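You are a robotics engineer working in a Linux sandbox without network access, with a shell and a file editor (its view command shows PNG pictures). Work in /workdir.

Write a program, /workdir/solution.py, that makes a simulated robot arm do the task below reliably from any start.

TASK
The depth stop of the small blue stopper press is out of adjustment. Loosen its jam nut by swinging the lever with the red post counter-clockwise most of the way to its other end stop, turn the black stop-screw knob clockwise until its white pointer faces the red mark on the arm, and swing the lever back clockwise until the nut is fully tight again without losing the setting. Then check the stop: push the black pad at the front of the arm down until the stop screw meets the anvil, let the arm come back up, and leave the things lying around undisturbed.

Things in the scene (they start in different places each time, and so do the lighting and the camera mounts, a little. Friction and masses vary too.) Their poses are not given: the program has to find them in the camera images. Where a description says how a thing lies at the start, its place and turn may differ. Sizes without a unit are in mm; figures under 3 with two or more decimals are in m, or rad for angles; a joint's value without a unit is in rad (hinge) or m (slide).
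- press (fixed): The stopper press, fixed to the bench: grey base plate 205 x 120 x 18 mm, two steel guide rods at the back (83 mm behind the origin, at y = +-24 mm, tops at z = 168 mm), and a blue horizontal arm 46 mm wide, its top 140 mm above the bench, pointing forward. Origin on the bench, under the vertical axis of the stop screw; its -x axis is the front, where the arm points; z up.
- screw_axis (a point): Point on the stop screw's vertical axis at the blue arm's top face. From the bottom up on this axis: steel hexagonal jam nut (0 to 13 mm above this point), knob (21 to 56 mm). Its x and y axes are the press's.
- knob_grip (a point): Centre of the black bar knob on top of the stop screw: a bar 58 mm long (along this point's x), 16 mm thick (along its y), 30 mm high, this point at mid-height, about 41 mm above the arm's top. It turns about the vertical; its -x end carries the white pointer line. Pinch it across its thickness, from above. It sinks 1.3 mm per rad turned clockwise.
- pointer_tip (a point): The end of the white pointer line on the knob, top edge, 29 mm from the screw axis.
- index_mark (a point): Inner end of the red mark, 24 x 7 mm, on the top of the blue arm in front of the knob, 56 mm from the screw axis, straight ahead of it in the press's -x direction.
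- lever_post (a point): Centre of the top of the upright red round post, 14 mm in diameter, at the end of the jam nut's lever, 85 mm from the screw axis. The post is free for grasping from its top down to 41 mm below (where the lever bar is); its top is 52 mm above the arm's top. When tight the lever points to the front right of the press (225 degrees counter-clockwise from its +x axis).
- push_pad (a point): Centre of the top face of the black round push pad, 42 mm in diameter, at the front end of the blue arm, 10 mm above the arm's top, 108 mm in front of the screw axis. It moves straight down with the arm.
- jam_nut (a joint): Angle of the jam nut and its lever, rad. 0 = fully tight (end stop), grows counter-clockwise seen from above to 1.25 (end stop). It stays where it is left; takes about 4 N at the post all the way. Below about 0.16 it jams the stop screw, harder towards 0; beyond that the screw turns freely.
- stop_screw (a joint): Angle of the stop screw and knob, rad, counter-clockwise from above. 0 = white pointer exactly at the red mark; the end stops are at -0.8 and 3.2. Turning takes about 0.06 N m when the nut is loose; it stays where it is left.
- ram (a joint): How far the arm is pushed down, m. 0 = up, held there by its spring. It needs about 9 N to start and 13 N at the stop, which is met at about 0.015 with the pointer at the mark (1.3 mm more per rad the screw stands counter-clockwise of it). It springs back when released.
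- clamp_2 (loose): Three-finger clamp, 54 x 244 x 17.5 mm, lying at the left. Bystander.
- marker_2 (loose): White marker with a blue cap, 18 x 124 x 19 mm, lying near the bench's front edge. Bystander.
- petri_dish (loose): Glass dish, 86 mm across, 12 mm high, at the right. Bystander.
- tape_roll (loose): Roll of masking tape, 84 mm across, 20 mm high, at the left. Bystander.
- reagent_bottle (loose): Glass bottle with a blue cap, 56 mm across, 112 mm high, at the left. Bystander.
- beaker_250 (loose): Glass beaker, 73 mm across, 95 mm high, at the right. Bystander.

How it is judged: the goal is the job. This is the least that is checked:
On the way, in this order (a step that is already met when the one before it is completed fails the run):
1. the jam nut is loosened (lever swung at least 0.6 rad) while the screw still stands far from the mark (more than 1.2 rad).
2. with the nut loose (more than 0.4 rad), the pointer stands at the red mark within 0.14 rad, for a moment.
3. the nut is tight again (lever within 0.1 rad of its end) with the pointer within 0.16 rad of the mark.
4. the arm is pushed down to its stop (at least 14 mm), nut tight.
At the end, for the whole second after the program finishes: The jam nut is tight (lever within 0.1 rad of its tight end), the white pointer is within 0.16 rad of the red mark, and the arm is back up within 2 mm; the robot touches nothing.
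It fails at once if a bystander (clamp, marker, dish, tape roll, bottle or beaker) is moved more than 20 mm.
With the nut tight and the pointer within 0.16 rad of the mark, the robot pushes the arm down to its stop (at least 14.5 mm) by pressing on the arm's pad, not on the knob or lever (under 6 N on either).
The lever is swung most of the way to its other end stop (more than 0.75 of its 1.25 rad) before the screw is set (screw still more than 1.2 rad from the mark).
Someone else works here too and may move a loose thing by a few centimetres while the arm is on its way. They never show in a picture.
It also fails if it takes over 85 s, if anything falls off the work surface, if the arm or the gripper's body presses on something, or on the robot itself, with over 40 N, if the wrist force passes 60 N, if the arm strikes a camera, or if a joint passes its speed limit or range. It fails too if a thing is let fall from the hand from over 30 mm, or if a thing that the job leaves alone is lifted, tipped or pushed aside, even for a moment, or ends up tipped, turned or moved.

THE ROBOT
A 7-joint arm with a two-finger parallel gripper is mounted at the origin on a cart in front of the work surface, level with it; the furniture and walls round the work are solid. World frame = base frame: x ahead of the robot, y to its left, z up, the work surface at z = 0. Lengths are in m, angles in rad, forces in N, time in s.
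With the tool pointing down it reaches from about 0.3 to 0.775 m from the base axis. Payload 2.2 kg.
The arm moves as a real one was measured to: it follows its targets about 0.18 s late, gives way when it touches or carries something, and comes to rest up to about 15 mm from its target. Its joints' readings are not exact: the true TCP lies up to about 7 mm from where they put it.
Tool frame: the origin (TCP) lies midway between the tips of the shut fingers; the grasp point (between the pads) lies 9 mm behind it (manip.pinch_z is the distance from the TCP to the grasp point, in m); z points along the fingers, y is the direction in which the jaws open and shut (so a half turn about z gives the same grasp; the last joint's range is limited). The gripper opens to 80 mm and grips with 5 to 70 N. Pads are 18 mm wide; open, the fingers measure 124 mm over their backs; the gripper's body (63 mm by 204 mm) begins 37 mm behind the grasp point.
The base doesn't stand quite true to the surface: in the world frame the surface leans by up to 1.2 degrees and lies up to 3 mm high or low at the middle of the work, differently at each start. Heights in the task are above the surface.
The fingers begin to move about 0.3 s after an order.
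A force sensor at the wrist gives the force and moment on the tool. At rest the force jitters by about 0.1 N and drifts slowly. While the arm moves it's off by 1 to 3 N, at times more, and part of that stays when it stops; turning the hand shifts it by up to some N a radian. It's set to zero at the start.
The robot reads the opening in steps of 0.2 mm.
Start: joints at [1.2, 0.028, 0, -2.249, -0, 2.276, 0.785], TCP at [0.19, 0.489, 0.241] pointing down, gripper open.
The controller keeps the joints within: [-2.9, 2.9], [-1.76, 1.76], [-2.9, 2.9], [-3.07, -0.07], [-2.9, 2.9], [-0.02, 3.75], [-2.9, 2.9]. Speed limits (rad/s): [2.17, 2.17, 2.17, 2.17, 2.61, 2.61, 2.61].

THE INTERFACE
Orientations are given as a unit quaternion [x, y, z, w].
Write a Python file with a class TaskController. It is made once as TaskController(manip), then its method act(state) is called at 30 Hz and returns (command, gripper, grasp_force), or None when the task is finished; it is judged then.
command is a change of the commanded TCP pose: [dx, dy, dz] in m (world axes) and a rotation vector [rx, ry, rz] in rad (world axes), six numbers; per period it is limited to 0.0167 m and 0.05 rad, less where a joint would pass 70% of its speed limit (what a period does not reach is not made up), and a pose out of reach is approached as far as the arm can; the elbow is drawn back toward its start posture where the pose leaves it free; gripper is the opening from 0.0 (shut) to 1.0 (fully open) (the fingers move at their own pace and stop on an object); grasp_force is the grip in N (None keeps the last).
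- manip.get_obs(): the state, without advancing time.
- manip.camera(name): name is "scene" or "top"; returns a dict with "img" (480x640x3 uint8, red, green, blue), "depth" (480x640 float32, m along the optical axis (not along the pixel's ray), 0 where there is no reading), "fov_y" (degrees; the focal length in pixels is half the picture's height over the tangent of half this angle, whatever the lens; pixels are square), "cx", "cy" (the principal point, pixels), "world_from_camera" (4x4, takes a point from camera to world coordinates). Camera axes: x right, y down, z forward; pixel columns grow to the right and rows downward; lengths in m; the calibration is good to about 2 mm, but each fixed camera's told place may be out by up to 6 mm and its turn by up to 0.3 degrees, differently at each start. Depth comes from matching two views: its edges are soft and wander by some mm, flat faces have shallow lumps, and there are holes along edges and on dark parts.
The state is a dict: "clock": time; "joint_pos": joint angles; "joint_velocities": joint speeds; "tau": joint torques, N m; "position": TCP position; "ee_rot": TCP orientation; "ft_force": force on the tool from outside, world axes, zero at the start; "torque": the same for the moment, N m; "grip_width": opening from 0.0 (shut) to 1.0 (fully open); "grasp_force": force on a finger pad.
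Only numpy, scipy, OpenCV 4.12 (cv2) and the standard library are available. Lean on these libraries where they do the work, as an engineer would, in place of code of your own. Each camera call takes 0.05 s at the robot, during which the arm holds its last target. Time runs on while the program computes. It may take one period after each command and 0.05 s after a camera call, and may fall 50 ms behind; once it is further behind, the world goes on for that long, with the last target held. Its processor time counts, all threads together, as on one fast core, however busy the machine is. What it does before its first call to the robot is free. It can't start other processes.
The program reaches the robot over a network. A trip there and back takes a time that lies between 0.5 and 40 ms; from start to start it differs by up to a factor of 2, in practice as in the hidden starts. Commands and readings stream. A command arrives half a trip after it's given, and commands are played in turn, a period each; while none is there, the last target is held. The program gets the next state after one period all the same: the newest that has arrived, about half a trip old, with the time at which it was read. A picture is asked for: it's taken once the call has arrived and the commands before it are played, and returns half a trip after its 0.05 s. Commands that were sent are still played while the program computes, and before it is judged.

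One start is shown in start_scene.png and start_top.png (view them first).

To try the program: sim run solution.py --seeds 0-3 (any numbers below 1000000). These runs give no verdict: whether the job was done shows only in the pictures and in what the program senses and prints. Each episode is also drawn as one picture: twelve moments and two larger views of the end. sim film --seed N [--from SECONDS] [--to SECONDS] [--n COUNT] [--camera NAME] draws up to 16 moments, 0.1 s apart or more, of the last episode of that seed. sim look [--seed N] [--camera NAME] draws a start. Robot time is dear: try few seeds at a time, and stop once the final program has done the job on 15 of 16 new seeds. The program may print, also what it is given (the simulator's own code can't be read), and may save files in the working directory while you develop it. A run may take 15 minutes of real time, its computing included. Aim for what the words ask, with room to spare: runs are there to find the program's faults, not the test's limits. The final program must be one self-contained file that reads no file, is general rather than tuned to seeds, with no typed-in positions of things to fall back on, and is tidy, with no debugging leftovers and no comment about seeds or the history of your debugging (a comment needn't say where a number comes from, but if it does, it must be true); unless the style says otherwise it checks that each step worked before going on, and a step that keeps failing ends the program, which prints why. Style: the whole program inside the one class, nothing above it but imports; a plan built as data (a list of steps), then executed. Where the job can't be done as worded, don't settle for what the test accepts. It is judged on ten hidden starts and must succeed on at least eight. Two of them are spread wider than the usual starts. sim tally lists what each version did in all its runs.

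View /workdir/start_scene.png

View /workdir/start_top.png

```bash
cd /workdir; ls -la; sim --help; sim run --help; sim look --help; sim film --help; nproc; python3 -c "import numpy,scipy,cv2;print(numpy.__version__,scipy.__version__,cv2.__version__)"
```

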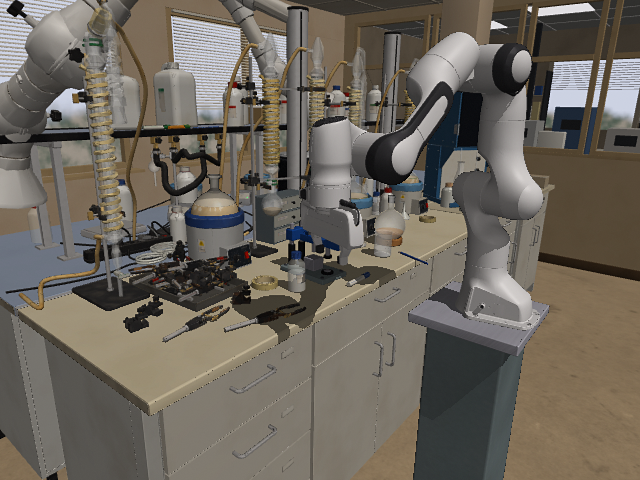

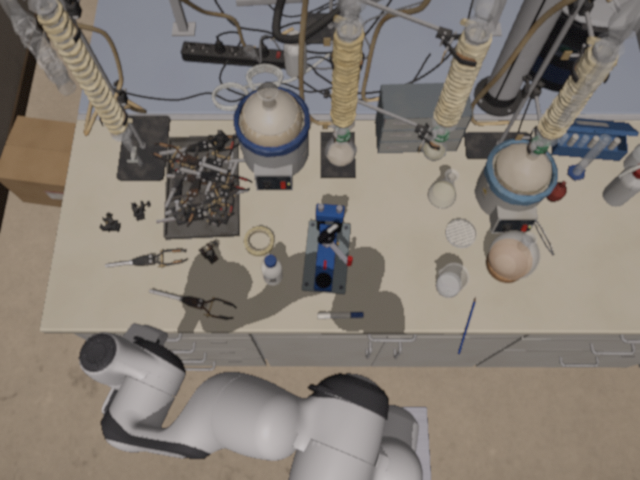

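```text
total 816
drwxr-xr-x  3 agent agent   4096 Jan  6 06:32 .
drwxr-xr-x 23 root  root    4096 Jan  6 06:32 ..
drwxr-xr-x  2 agent agent   4096 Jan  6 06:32 pics
-rw-r--r--  1 agent agent 447148 Jan  1  1970 start_scene.png
-rw-r--r--  1 agent agent 370690 Jan  1  1970 start_top.png
usage: sim [-h] {run,look,film,tally} ...

positional arguments:
  {run,look,film,tally}

options:
  -h, --help            show this help message and exit
usage: sim run [-h] [--seeds SEEDS] [--film] program

positional arguments:
  program

options:
  -h, --help     show this help message and exit
  --seeds SEEDS
  --film
usage: sim look [-h] [--seed SEED] [--camera CAMERA]

options:
  -h, --help       show this help message and exit
  --seed SEED
  --camera CAMERA
usage: sim film [-h] [--seed SEED] [--from START] [--to STOP] [--n N]
                [--camera CAMERA]

options:
  -h, --help       show this help message and exit
  --seed SEED
  --from START
  --to STOP
  --n N
  --camera CAMERA
4
2.3.5 1.16.1 4.12.0
```

```bash
cd /workdir; mkdir -p d; cat > cap.py <<'E'
import numpy as np, pickle, os
class TaskController:
    def __init__(s, manip):
        s.m=manip
        print([a for a in dir(manip) if not a.startswith('_')], manip.pinch_z)
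    def act(s, st):
        n=len([f for f in os.listdir('d') if f.startswith('c')])
        d={'st':st,'top':[s.m.camera('top') for i in range(4)],'scene':[s.m.camera('scene') for i in range(4)]}
        t=d['top'][0]['world_from_camera']
        pickle.dump(d,open('d/c%d_%d.pkl'%(n,int(abs(t[0,3])*1e5)),'wb'))
        print(st)
        for k in('top','scene'):
            c=d[k][0]; print({a:b for a,b in c.items() if a not in('img','depth')})
        return None
E
sim run cap.py --seeds 0-3; ls d pics
```

```text
seed 0: ran (1.92 s)
  peaks (forces smoothed over 0.04 s; joint_speed as a share of its limit): {'wrist_N': 0.04, 'joint_speed': 0.0}
  printed:
    ['MotionError', 'camera', 'get_obs', 'pinch_z'] 0.0088
    {'clock': 0.0, 'joint_pos': array([ 1.19989514e+00,  2.66663048e-02,  1.09433437e-04, -2.24793490e+00,
           -2.69114088e-08,  2.27616217e+00,  7.85409251e-01]), 'joint_velocities': array([-0.0018658 , -0.00100285, -0.00155309, -0.00027963,  0.00075096,
            0.00302289,  0.00059288]), 'tau': array([ -0.14844521, -29.1295153 ,  -0.08890665,  20.58747055,
             0.47229302,   2.19507791,   0.22087478]), 'position': array([0.19037376, 0.48967749, 0.24202709]), 'ee_rot': array([ 8.25337536e-01,  5.64639126e-01,  6.43339820e-04, -4.41895632e-04]), 'ft_force': array([0., 0., 0.]), 'torque': array([-0.00156379, -0.00101152, -0.00235219]), 'grasp_force': 0.0, 'grip_width': 1.0002484472049689}
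    {'fov_y': 45.36020049069447, 'cx': 315.6734343084235, 'cy': 241.03873277327287, 'world_from_camera': array([[ 0.02543301, -0.93976565,  0.34087194,  0.04362021],
           [-0.99963422, -0.02077064,  0.0173208 ,  0.12626239],
           [-0.00919737, -0.34118777, -0.93995016,  1.5149469 ],
           [ 0.        ,  0.        ,  0.        ,  1.        ]])}
    {'fov_y': 55.54841413523699, 'cx': 310.56531151941255, 'cy': 237.56794944883276, 'world_from_camera': array([[-0.78201391, -0.15337953,  0.6040935 , -0.38319189],
           [-0.62244014,  0.24192169, -0.74434009,  1.21855807],
           [-0.03197679, -0.95809635, -0.28465571,  0.54935151],
           [ 0.        ,  0.        ,  0.        ,  1.        ]])}
seed 1: ran (1.87 s)
  peaks (forces smoothed over 0.04 s; joint_speed as a share of its limit): {'wrist_N': 0.04, 'joint_speed': 0.0}
  printed:
    ['MotionError', 'camera', 'get_obs', 'pinch_z'] 0.0088
    {'clock': 0.0, 'joint_pos': array([ 1.19990096e+00,  2.66808335e-02,  1.01174786e-04, -2.24793717e+00,
            1.64879635e-06,  2.27617997e+00,  7.85397817e-01]), 'joint_velocities': array([-0.00159415, -0.0002609 ,  0.00229132,  0.0013581 ,  0.00135953,
            0.00152753,  0.00083269]), 'tau': array([ -0.47795734, -28.72161573,  -0.4000338 ,  20.79137128,
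             0.50211666,   2.23456829,   0.22011953]), 'position': array([0.1903754 , 0.48967863, 0.24202004]), 'ee_rot': array([ 8.25335302e-01,  5.64642391e-01,  6.43453214e-04, -4.42607565e-04]), 'ft_force': array([0., 0., 0.]), 'torque': array([ 0.00232116, -0.00531071,  0.00157123]), 'grasp_force': 0.0, 'grip_width': 1.0002484472049689}
    {'fov_y': 45.36020049069447, 'cx': 315.6734343084235, 'cy': 241.03873277327287, 'world_from_camera': array([[-0.01811387, -0.95210569,  0.30523211,  0.06790411],
           [-0.99980158,  0.01977909,  0.00236379,  0.13409037],
           [-0.00828779, -0.30512873, -0.95227505,  1.51543554],
           [ 0.        ,  0.        ,  0.        ,  1.        ]])}
    {'fov_y': 55.54841413523699, 'cx': 310.56531151941255, 'cy': 237.56794944883276, 'world_from_camera': array([[-0.76422227, -0.19235228,  0.61560127, -0.35820666],
           [-0.64489459,  0.21506117, -0.73338916,  1.24358325],
           [ 0.00867715, -0.95747026, -0.28840148,  0.55044616],
           [ 0.        ,  0.        ,  0.        ,  1.        ]])}
seed 2: ran (1.92 s)
  peaks (forces smoothed over 0.04 s; joint_speed as a share of its limit): {'wrist_N': 0.04, 'joint_speed': 0.0}
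  printed:
    ['MotionError', 'camera', 'get_obs', 'pinch_z'] 0.0088
    {'clock': 0.0, 'joint_pos': array([ 1.19990877e+00,  2.66688765e-02,  1.00796177e-04, -2.24793665e+00,
           -4.78093671e-06,  2.27618154e+00,  7.85401640e-01]), 'joint_velocities': array([ 0.00117072,  0.00105556,  0.0010793 , -0.00179038,  0.00078573,
            0.00017218,  0.00024376]), 'tau': array([ -0.06727114, -29.21446885,  -0.0322197 ,  20.54528245,
             0.47596499,   2.18935513,   0.19691212]), 'position': array([0.19037302, 0.48968132, 0.24202669]), 'ee_rot': array([ 8.25333102e-01,  5.64645596e-01,  6.50634947e-04, -4.44551730e-04]), 'ft_force': array([0., 0., 0.]), 'torque': array([ 0.00058458,  0.00304978, -0.00166102]), 'grasp_force': 0.0, 'grip_width': 1.0002484472049689}
    {'fov_y': 45.36020049069447, 'cx': 315.6734343084235, 'cy': 241.03873277327287, 'world_from_camera': array([[ 0.00183881, -0.94100815,  0.3383789 ,  0.02374044],
           [-0.99967677,  0.0068505 ,  0.02448317,  0.10360759],
           [-0.02535693, -0.33831454, -0.94069139,  1.53381878],
           [ 0.        ,  0.        ,  0.        ,  1.        ]])}
    {'fov_y': 55.54841413523699, 'cx': 310.56531151941255, 'cy': 237.56794944883276, 'world_from_camera': array([[-0.76926089, -0.17907   ,  0.61332832, -0.38997515],
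           [-0.63886952,  0.22929618, -0.73434937,  1.21669631],
           [-0.00913389, -0.95674302, -0.29079095,  0.55406869],
           [ 0.        ,  0.        ,  0.        ,  1.        ]])}
seed 3: ran (1.84 s)
  peaks (forces smoothed over 0.04 s; joint_speed as a share of its limit): {'wrist_N': 0.04, 'joint_speed': 0.0}
  printed:
    ['MotionError', 'camera', 'get_obs', 'pinch_z'] 0.0088
    {'clock': 0.0, 'joint_pos': array([ 1.19988609e+00,  2.66674339e-02,  2.28598246e-05, -2.24793881e+00,
            9.61235177e-06,  2.27617463e+00,  7.85403440e-01]), 'joint_velocities': array([ 3.06953798e-04,  1.27040564e-03, -1.99306646e-05, -4.88691589e-04,
            2.74714646e-04, -1.23597376e-03, -1.93284624e-05]), 'tau': array([  0.49807588, -29.16550079,   0.51064037,  20.54042055,
             0.47049631,   2.20385083,   0.22355268]), 'position': array([0.19042016, 0.48966057, 0.2420259 ]), 'ee_rot': array([ 8.25364641e-01,  5.64599498e-01,  6.45001398e-04, -4.46034887e-04]), 'ft_force': array([0., 0., 0.]), 'torque': array([-0.00154483, -0.0021476 , -0.00328405]), 'grasp_force': 0.0, 'grip_width': 1.0002484472049689}
    {'fov_y': 45.36020049069447, 'cx': 315.6734343084235, 'cy': 241.03873277327287, 'world_from_camera': array([[ 0.03345245, -0.93813697,  0.34464468,  0.01410866],
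           [-0.99942309, -0.02937577,  0.01704555,  0.11570095],
           [-0.00586686, -0.34501607, -0.93857844,  1.51897688],
           [ 0.        ,  0.        ,  0.        ,  1.        ]])}
    {'fov_y': 55.54841413523699, 'cx': 310.56531151941255, 'cy': 237.56794944883276, 'world_from_camera': array([[-0.76272568, -0.17420175,  0.62281883, -0.38920057],
           [-0.64671023,  0.19959669, -0.73615694,  1.23287392],
           [ 0.00392725, -0.96426911, -0.26489557,  0.53289705],
           [ 0.        ,  0.        ,  0.        ,  1.        ]])}
4 run
d:
c0_1410.pkl
c0_2374.pkl
c0_4362.pkl
c0_6790.pkl

pics:
```

```bash
cd /workdir; cat > v.py <<'E'
import pickle,glob,numpy as np,cv2
rows=[]
for f in sorted(glob.glob('d/c*.pkl')):
    d=pickle.load(open(f,'rb'))
    row=[]
    for k in('top','scene'):
        c=d[k][0];T=c['world_from_camera'];fo=240/np.tan(np.radians(c['fov_y'])/2)
        p=np.linalg.inv(T)@[.52,.13,.1,1];u=int(p[0]/p[2]*fo+c['cx']);v=int(p[1]/p[2]*fo+c['cy'])
        if k=='top':
            im=c['img'].astype(int); b=(im[...,2]-im[...,0]>50); b[:190]=0;b[320:]=0;b[:,:250]=0;b[:,400:]=0
        uu,vv=np.meshgrid(np.arange(640),np.arange(480));D=c['depth']
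        P=np.dstack([(uu-c['cx'])/fo*D,(vv-c['cy'])/fo*D,D])@T[:3,:3].T+T[:3,3]
        z=cv2.applyColorMap(np.clip(P[...,2]/.22*255,0,255).astype('u1'),cv2.COLORMAP_TURBO);z[D==0]=0
        s=np.s_[v-60:v+60,u-60:u+60]
        row+=[cv2.resize(c['img'][s][...,::-1],None,fx=4,fy=4,interpolation=cv2.INTER_CUBIC),cv2.resize(z[s],None,fx=4,fy=4,interpolation=0)]
        print(f,k,np.abs(d[k][0]['img'].astype(int)-d[k][1]['img'])[s].mean(),np.median(np.abs(d[k][0]['depth']-d[k][1]['depth'])[s]))
    rows.append(np.hstack(row))
cv2.imwrite('o.png',np.vstack(rows))
E
python3 v.py
```

View /workdir/o.png

```text
d/c0_1410.pkl top 0.44048611111111113 0.0039844513
d/c0_1410.pkl scene 0.5641898148148148 0.0048033
d/c0_2374.pkl top 0.5878240740740741 0.0046612024
d/c0_2374.pkl scene 0.5652314814814815 0.0044676363
d/c0_4362.pkl top 0.5469212962962963 0.004103601
d/c0_4362.pkl scene 0.5584259259259259 0.0044463277
d/c0_6790.pkl top 0.5940277777777778 0.004021108
d/c0_6790.pkl scene 0.5752314814814815 0.0037826896
```

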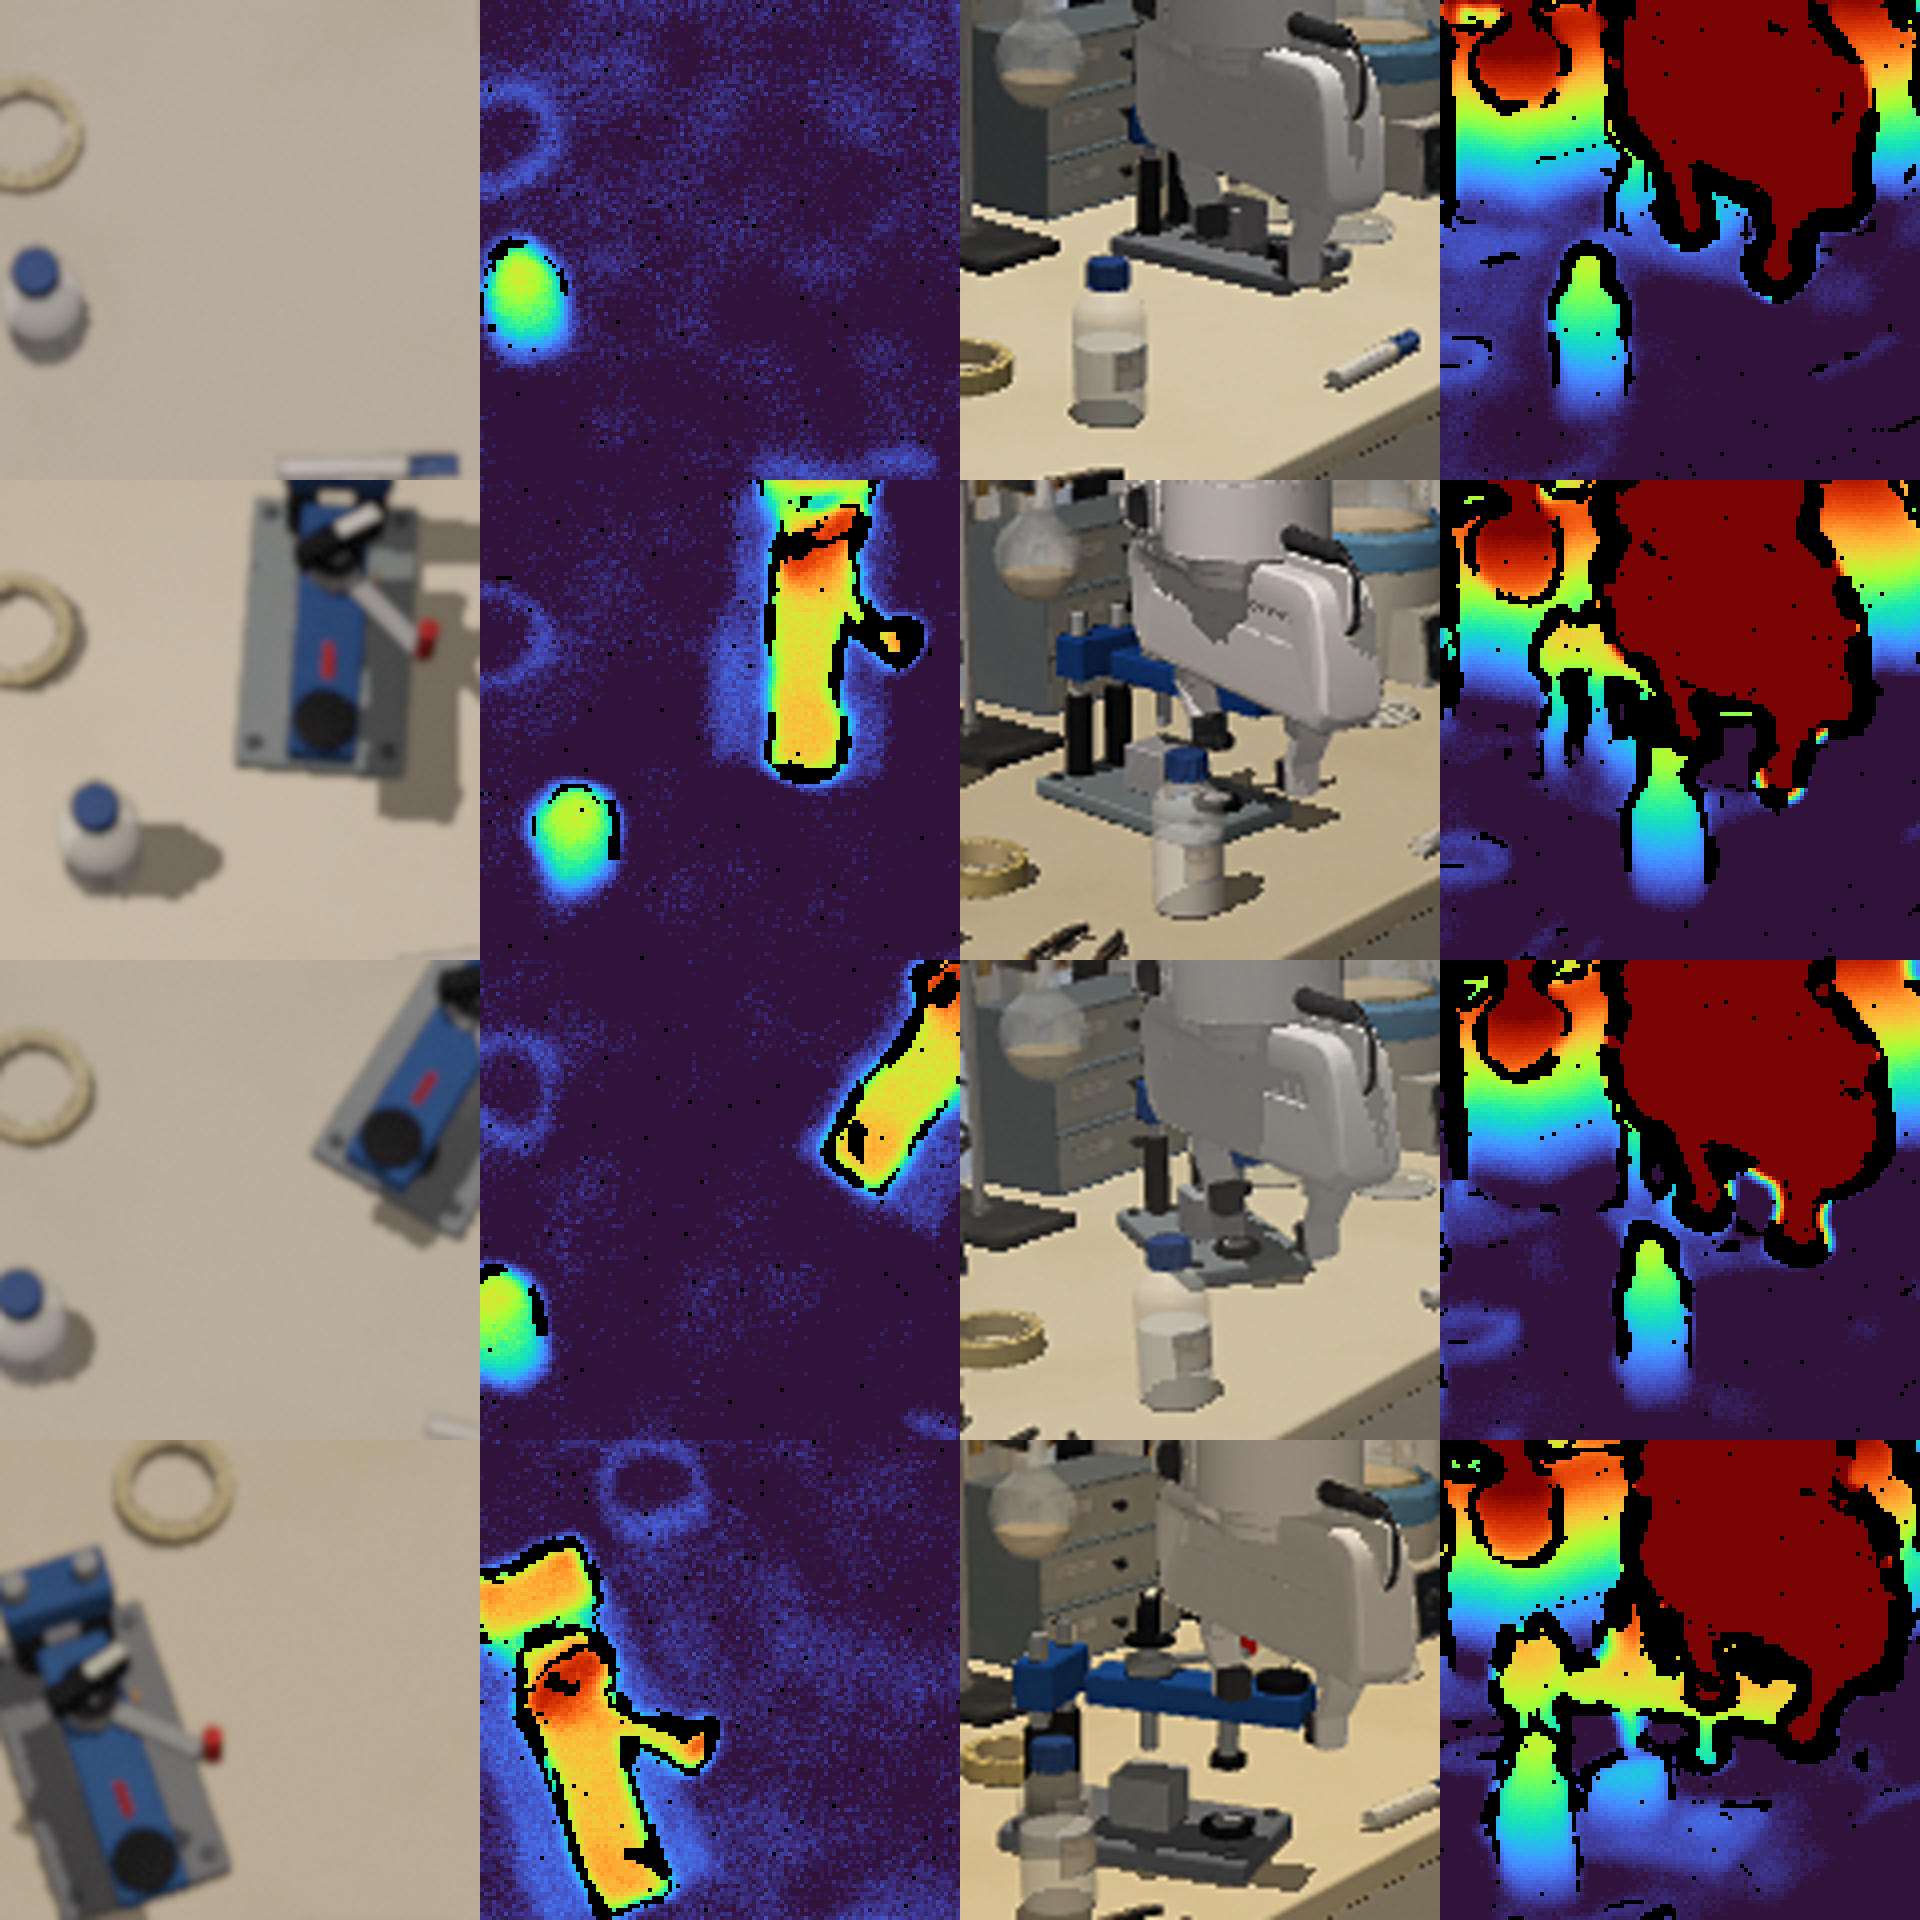

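```bash
cd /workdir; cat > v2.py <<'E'
import pickle,glob,numpy as np,cv2
rows=[]
for f in sorted(glob.glob('d/c*.pkl')):
    d=pickle.load(open(f,'rb'))
    c=d['top'][0];T=c['world_from_camera'];fo=240/np.tan(np.radians(c['fov_y'])/2)
    uu,vv=np.meshgrid(np.arange(640),np.arange(480));D=c['depth']
    P=np.dstack([(uu-c['cx'])/fo*D,(vv-c['cy'])/fo*D,D])@T[:3,:3].T+T[:3,3]
    z=cv2.applyColorMap(np.clip(P[...,2]/.6*255,0,255).astype('u1'),cv2.COLORMAP_TURBO);z[D==0]=0
    H=np.zeros((480,640),'f4')
    i=((1.2-P[...,0])/.0025).astype(int);j=((.8-P[...,1])/.0025).astype(int);ok=(D>0)&(i>=0)&(i<480)&(j>=0)&(j<640)
    np.maximum.at(H,(i[ok],j[ok]),P[...,2][ok]);H=cv2.dilate(H,np.ones((2,2)))
    h=cv2.applyColorMap(np.clip(H/.6*255,0,255).astype('u1'),cv2.COLORMAP_TURBO)
    for x in np.arange(0,1.2,.2): cv2.line(h,(0,int((1.2-x)/.0025)),(640,int((1.2-x)/.0025)),(200,200,200)); cv2.putText(h,'%.1f'%x,(0,int((1.2-x)/.0025)),0,.4,(255,255,255))
    cv2.line(h,(320,0),(320,480),(200,200,200))
    rows.append(np.hstack([c['img'][...,::-1],d['scene'][0]['img'][...,::-1],h]))
cv2.imwrite('o.png',np.vstack(rows))
E
python3 v2.py
```

View /workdir/o.png

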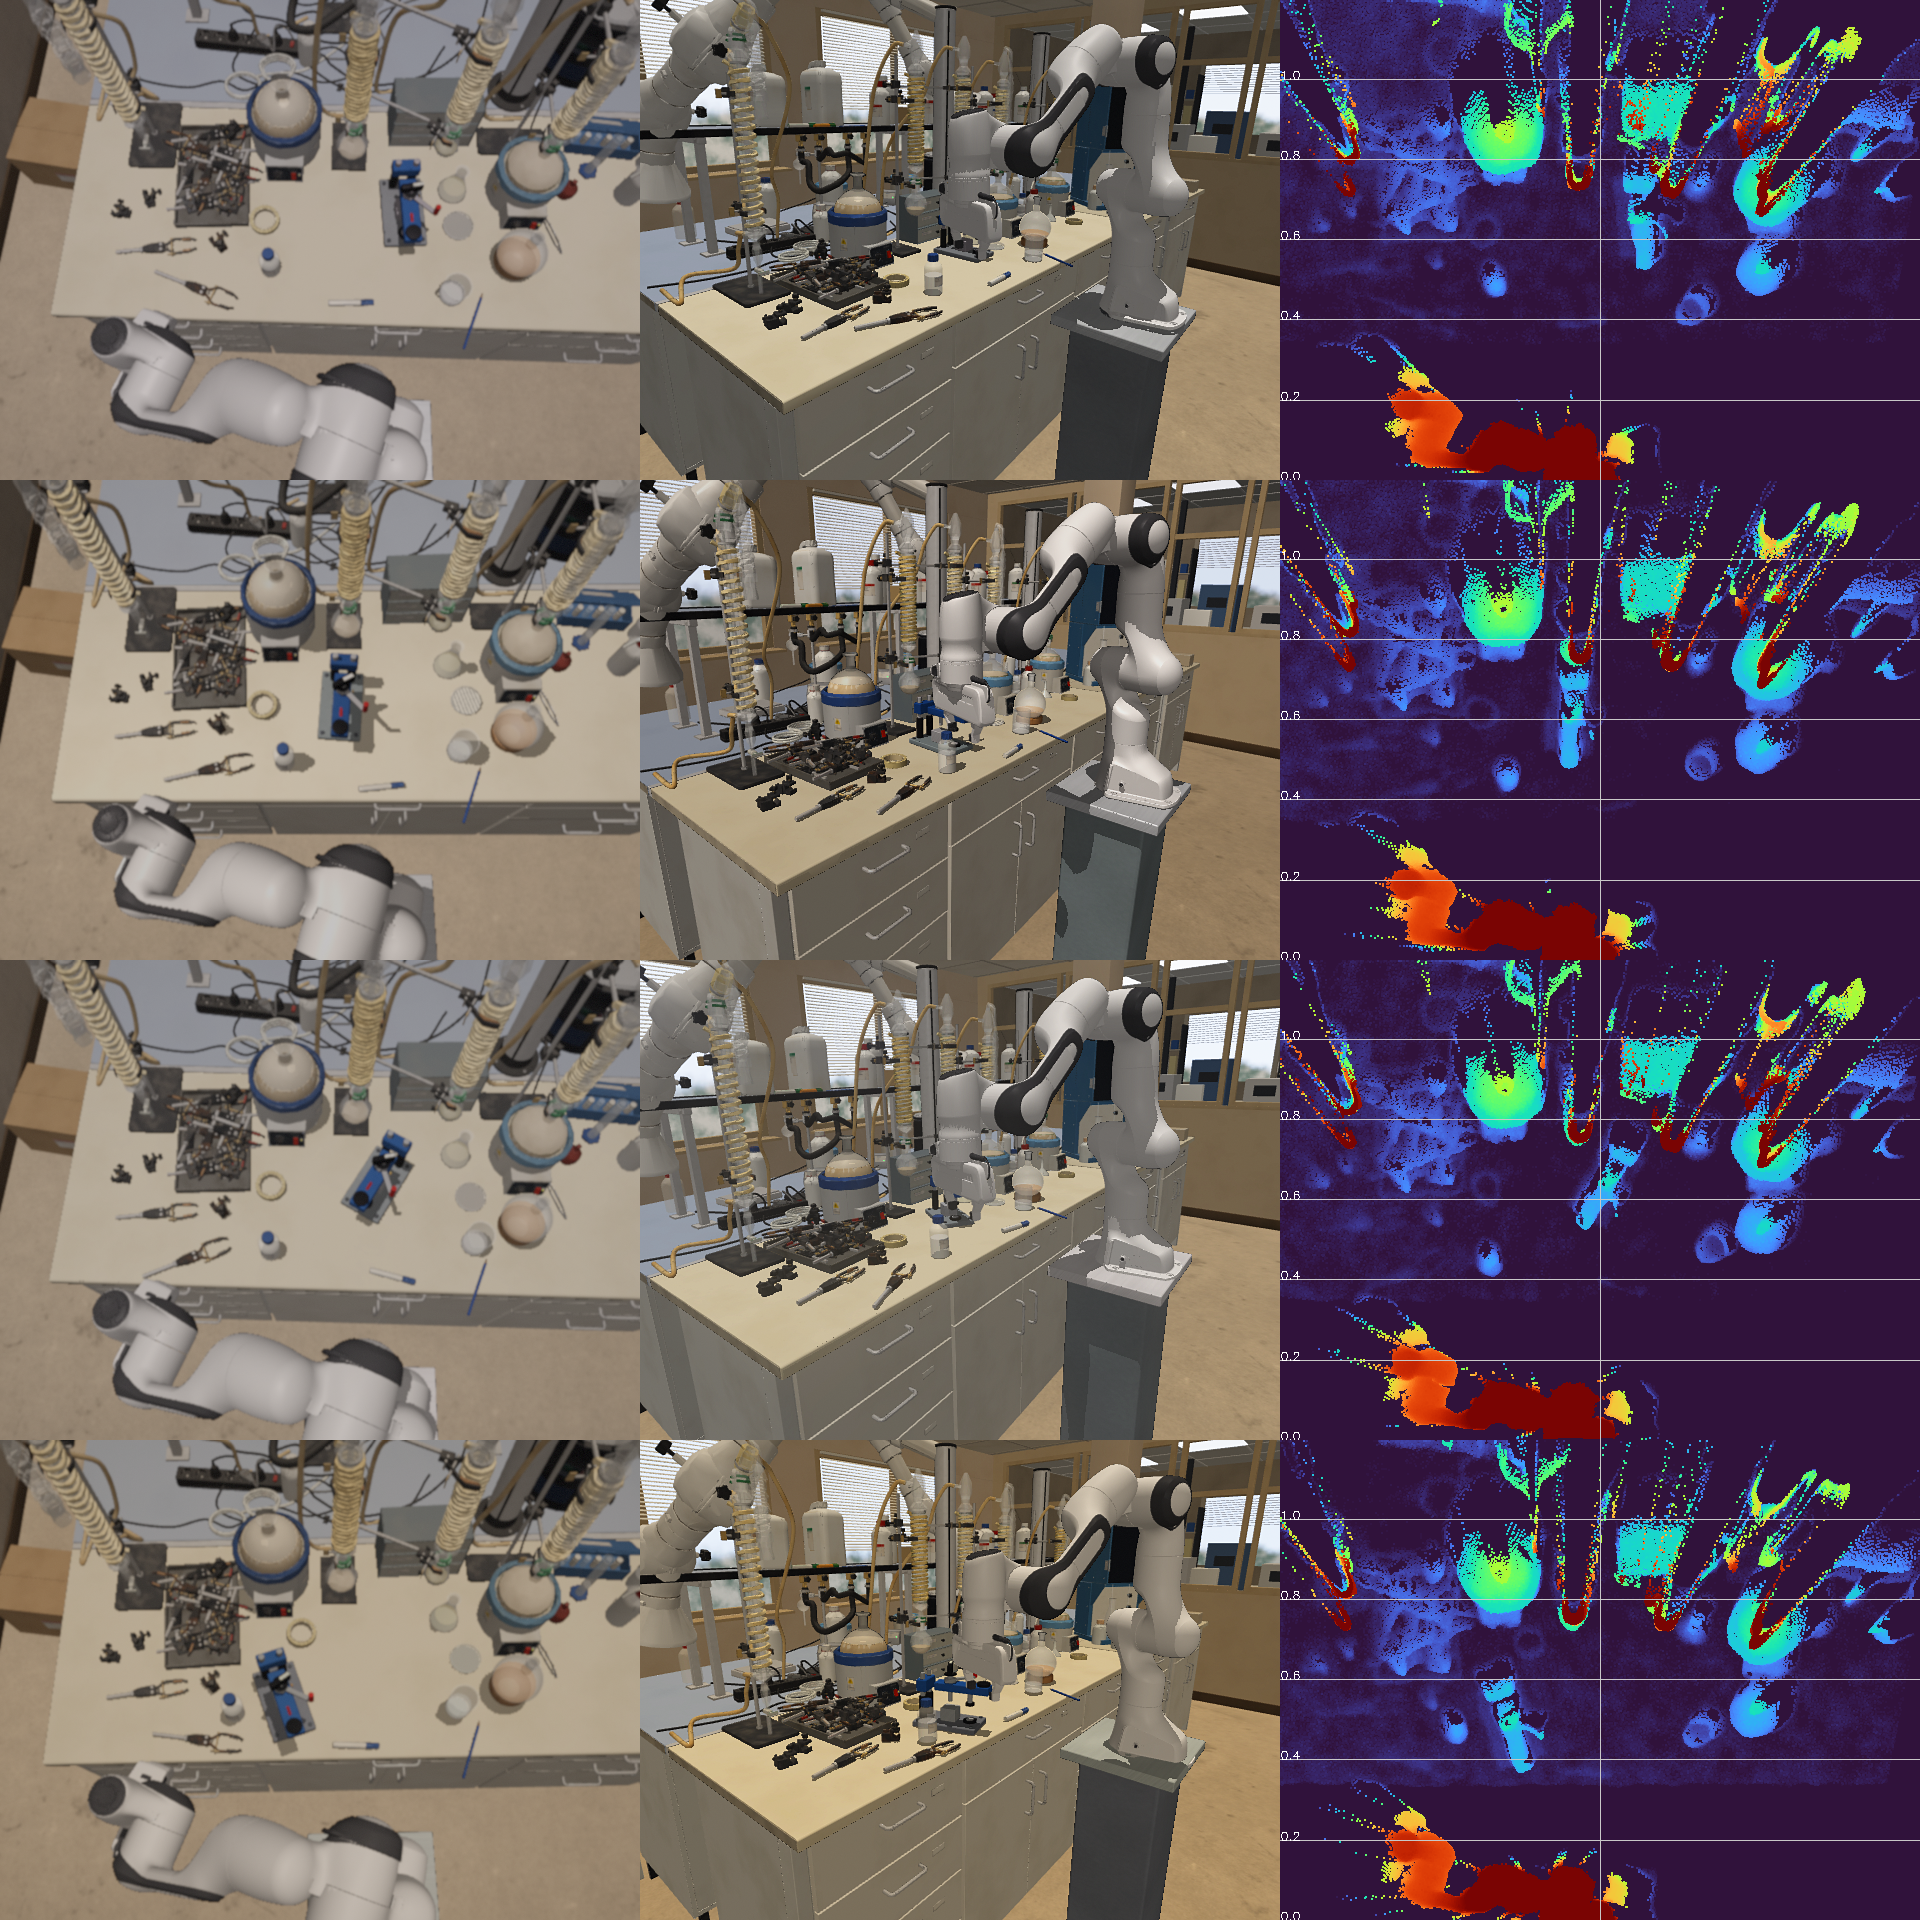

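```bash
cd /workdir; sed -i 's/for i in range(4)\],.scene.:\[s.m.camera(.scene.) for i in range(4)\]/for i in range(3)],"scene":[s.m.camera("scene")]/; /print/d; /for k in/d' cap.py; cat cap.py; sim run cap.py --seeds 4-15 | grep -c ran; cat > v3.py <<'E'
import pickle,glob,numpy as np,cv2
import matplotlib; matplotlib.use('Agg'); import matplotlib.pyplot as plt
E
python3 v3.py; ls d
```

```text
import numpy as np, pickle, os
class TaskController:
    def __init__(s, manip):
        s.m=manip
    def act(s, st):
        n=len([f for f in os.listdir('d') if f.startswith('c')])
        d={'st':st,'top':[s.m.camera('top') for i in range(3)],"scene":[s.m.camera("scene")]}
        t=d['top'][0]['world_from_camera']
        pickle.dump(d,open('d/c%d_%d.pkl'%(n,int(abs(t[0,3])*1e5)),'wb'))
        return None
12
c0_1410.pkl
c0_2374.pkl
c0_4362.pkl
c0_6790.pkl
c12_1759.pkl
c12_390.pkl
c12_534.pkl
c12_6086.pkl
c4_2005.pkl
c4_3010.pkl
c4_4921.pkl
c4_6277.pkl
c8_2898.pkl
c8_3771.pkl
c8_5305.pkl
c8_870.pkl
Traceback (most recent call last):
  File "/workdir/v3.py", line 2, in <module>
    import matplotlib; matplotlib.use('Agg'); import matplotlib.pyplot as plt
    ^^^^^^^^^^^^^^^^^
ModuleNotFoundError: No module named 'matplotlib'
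```

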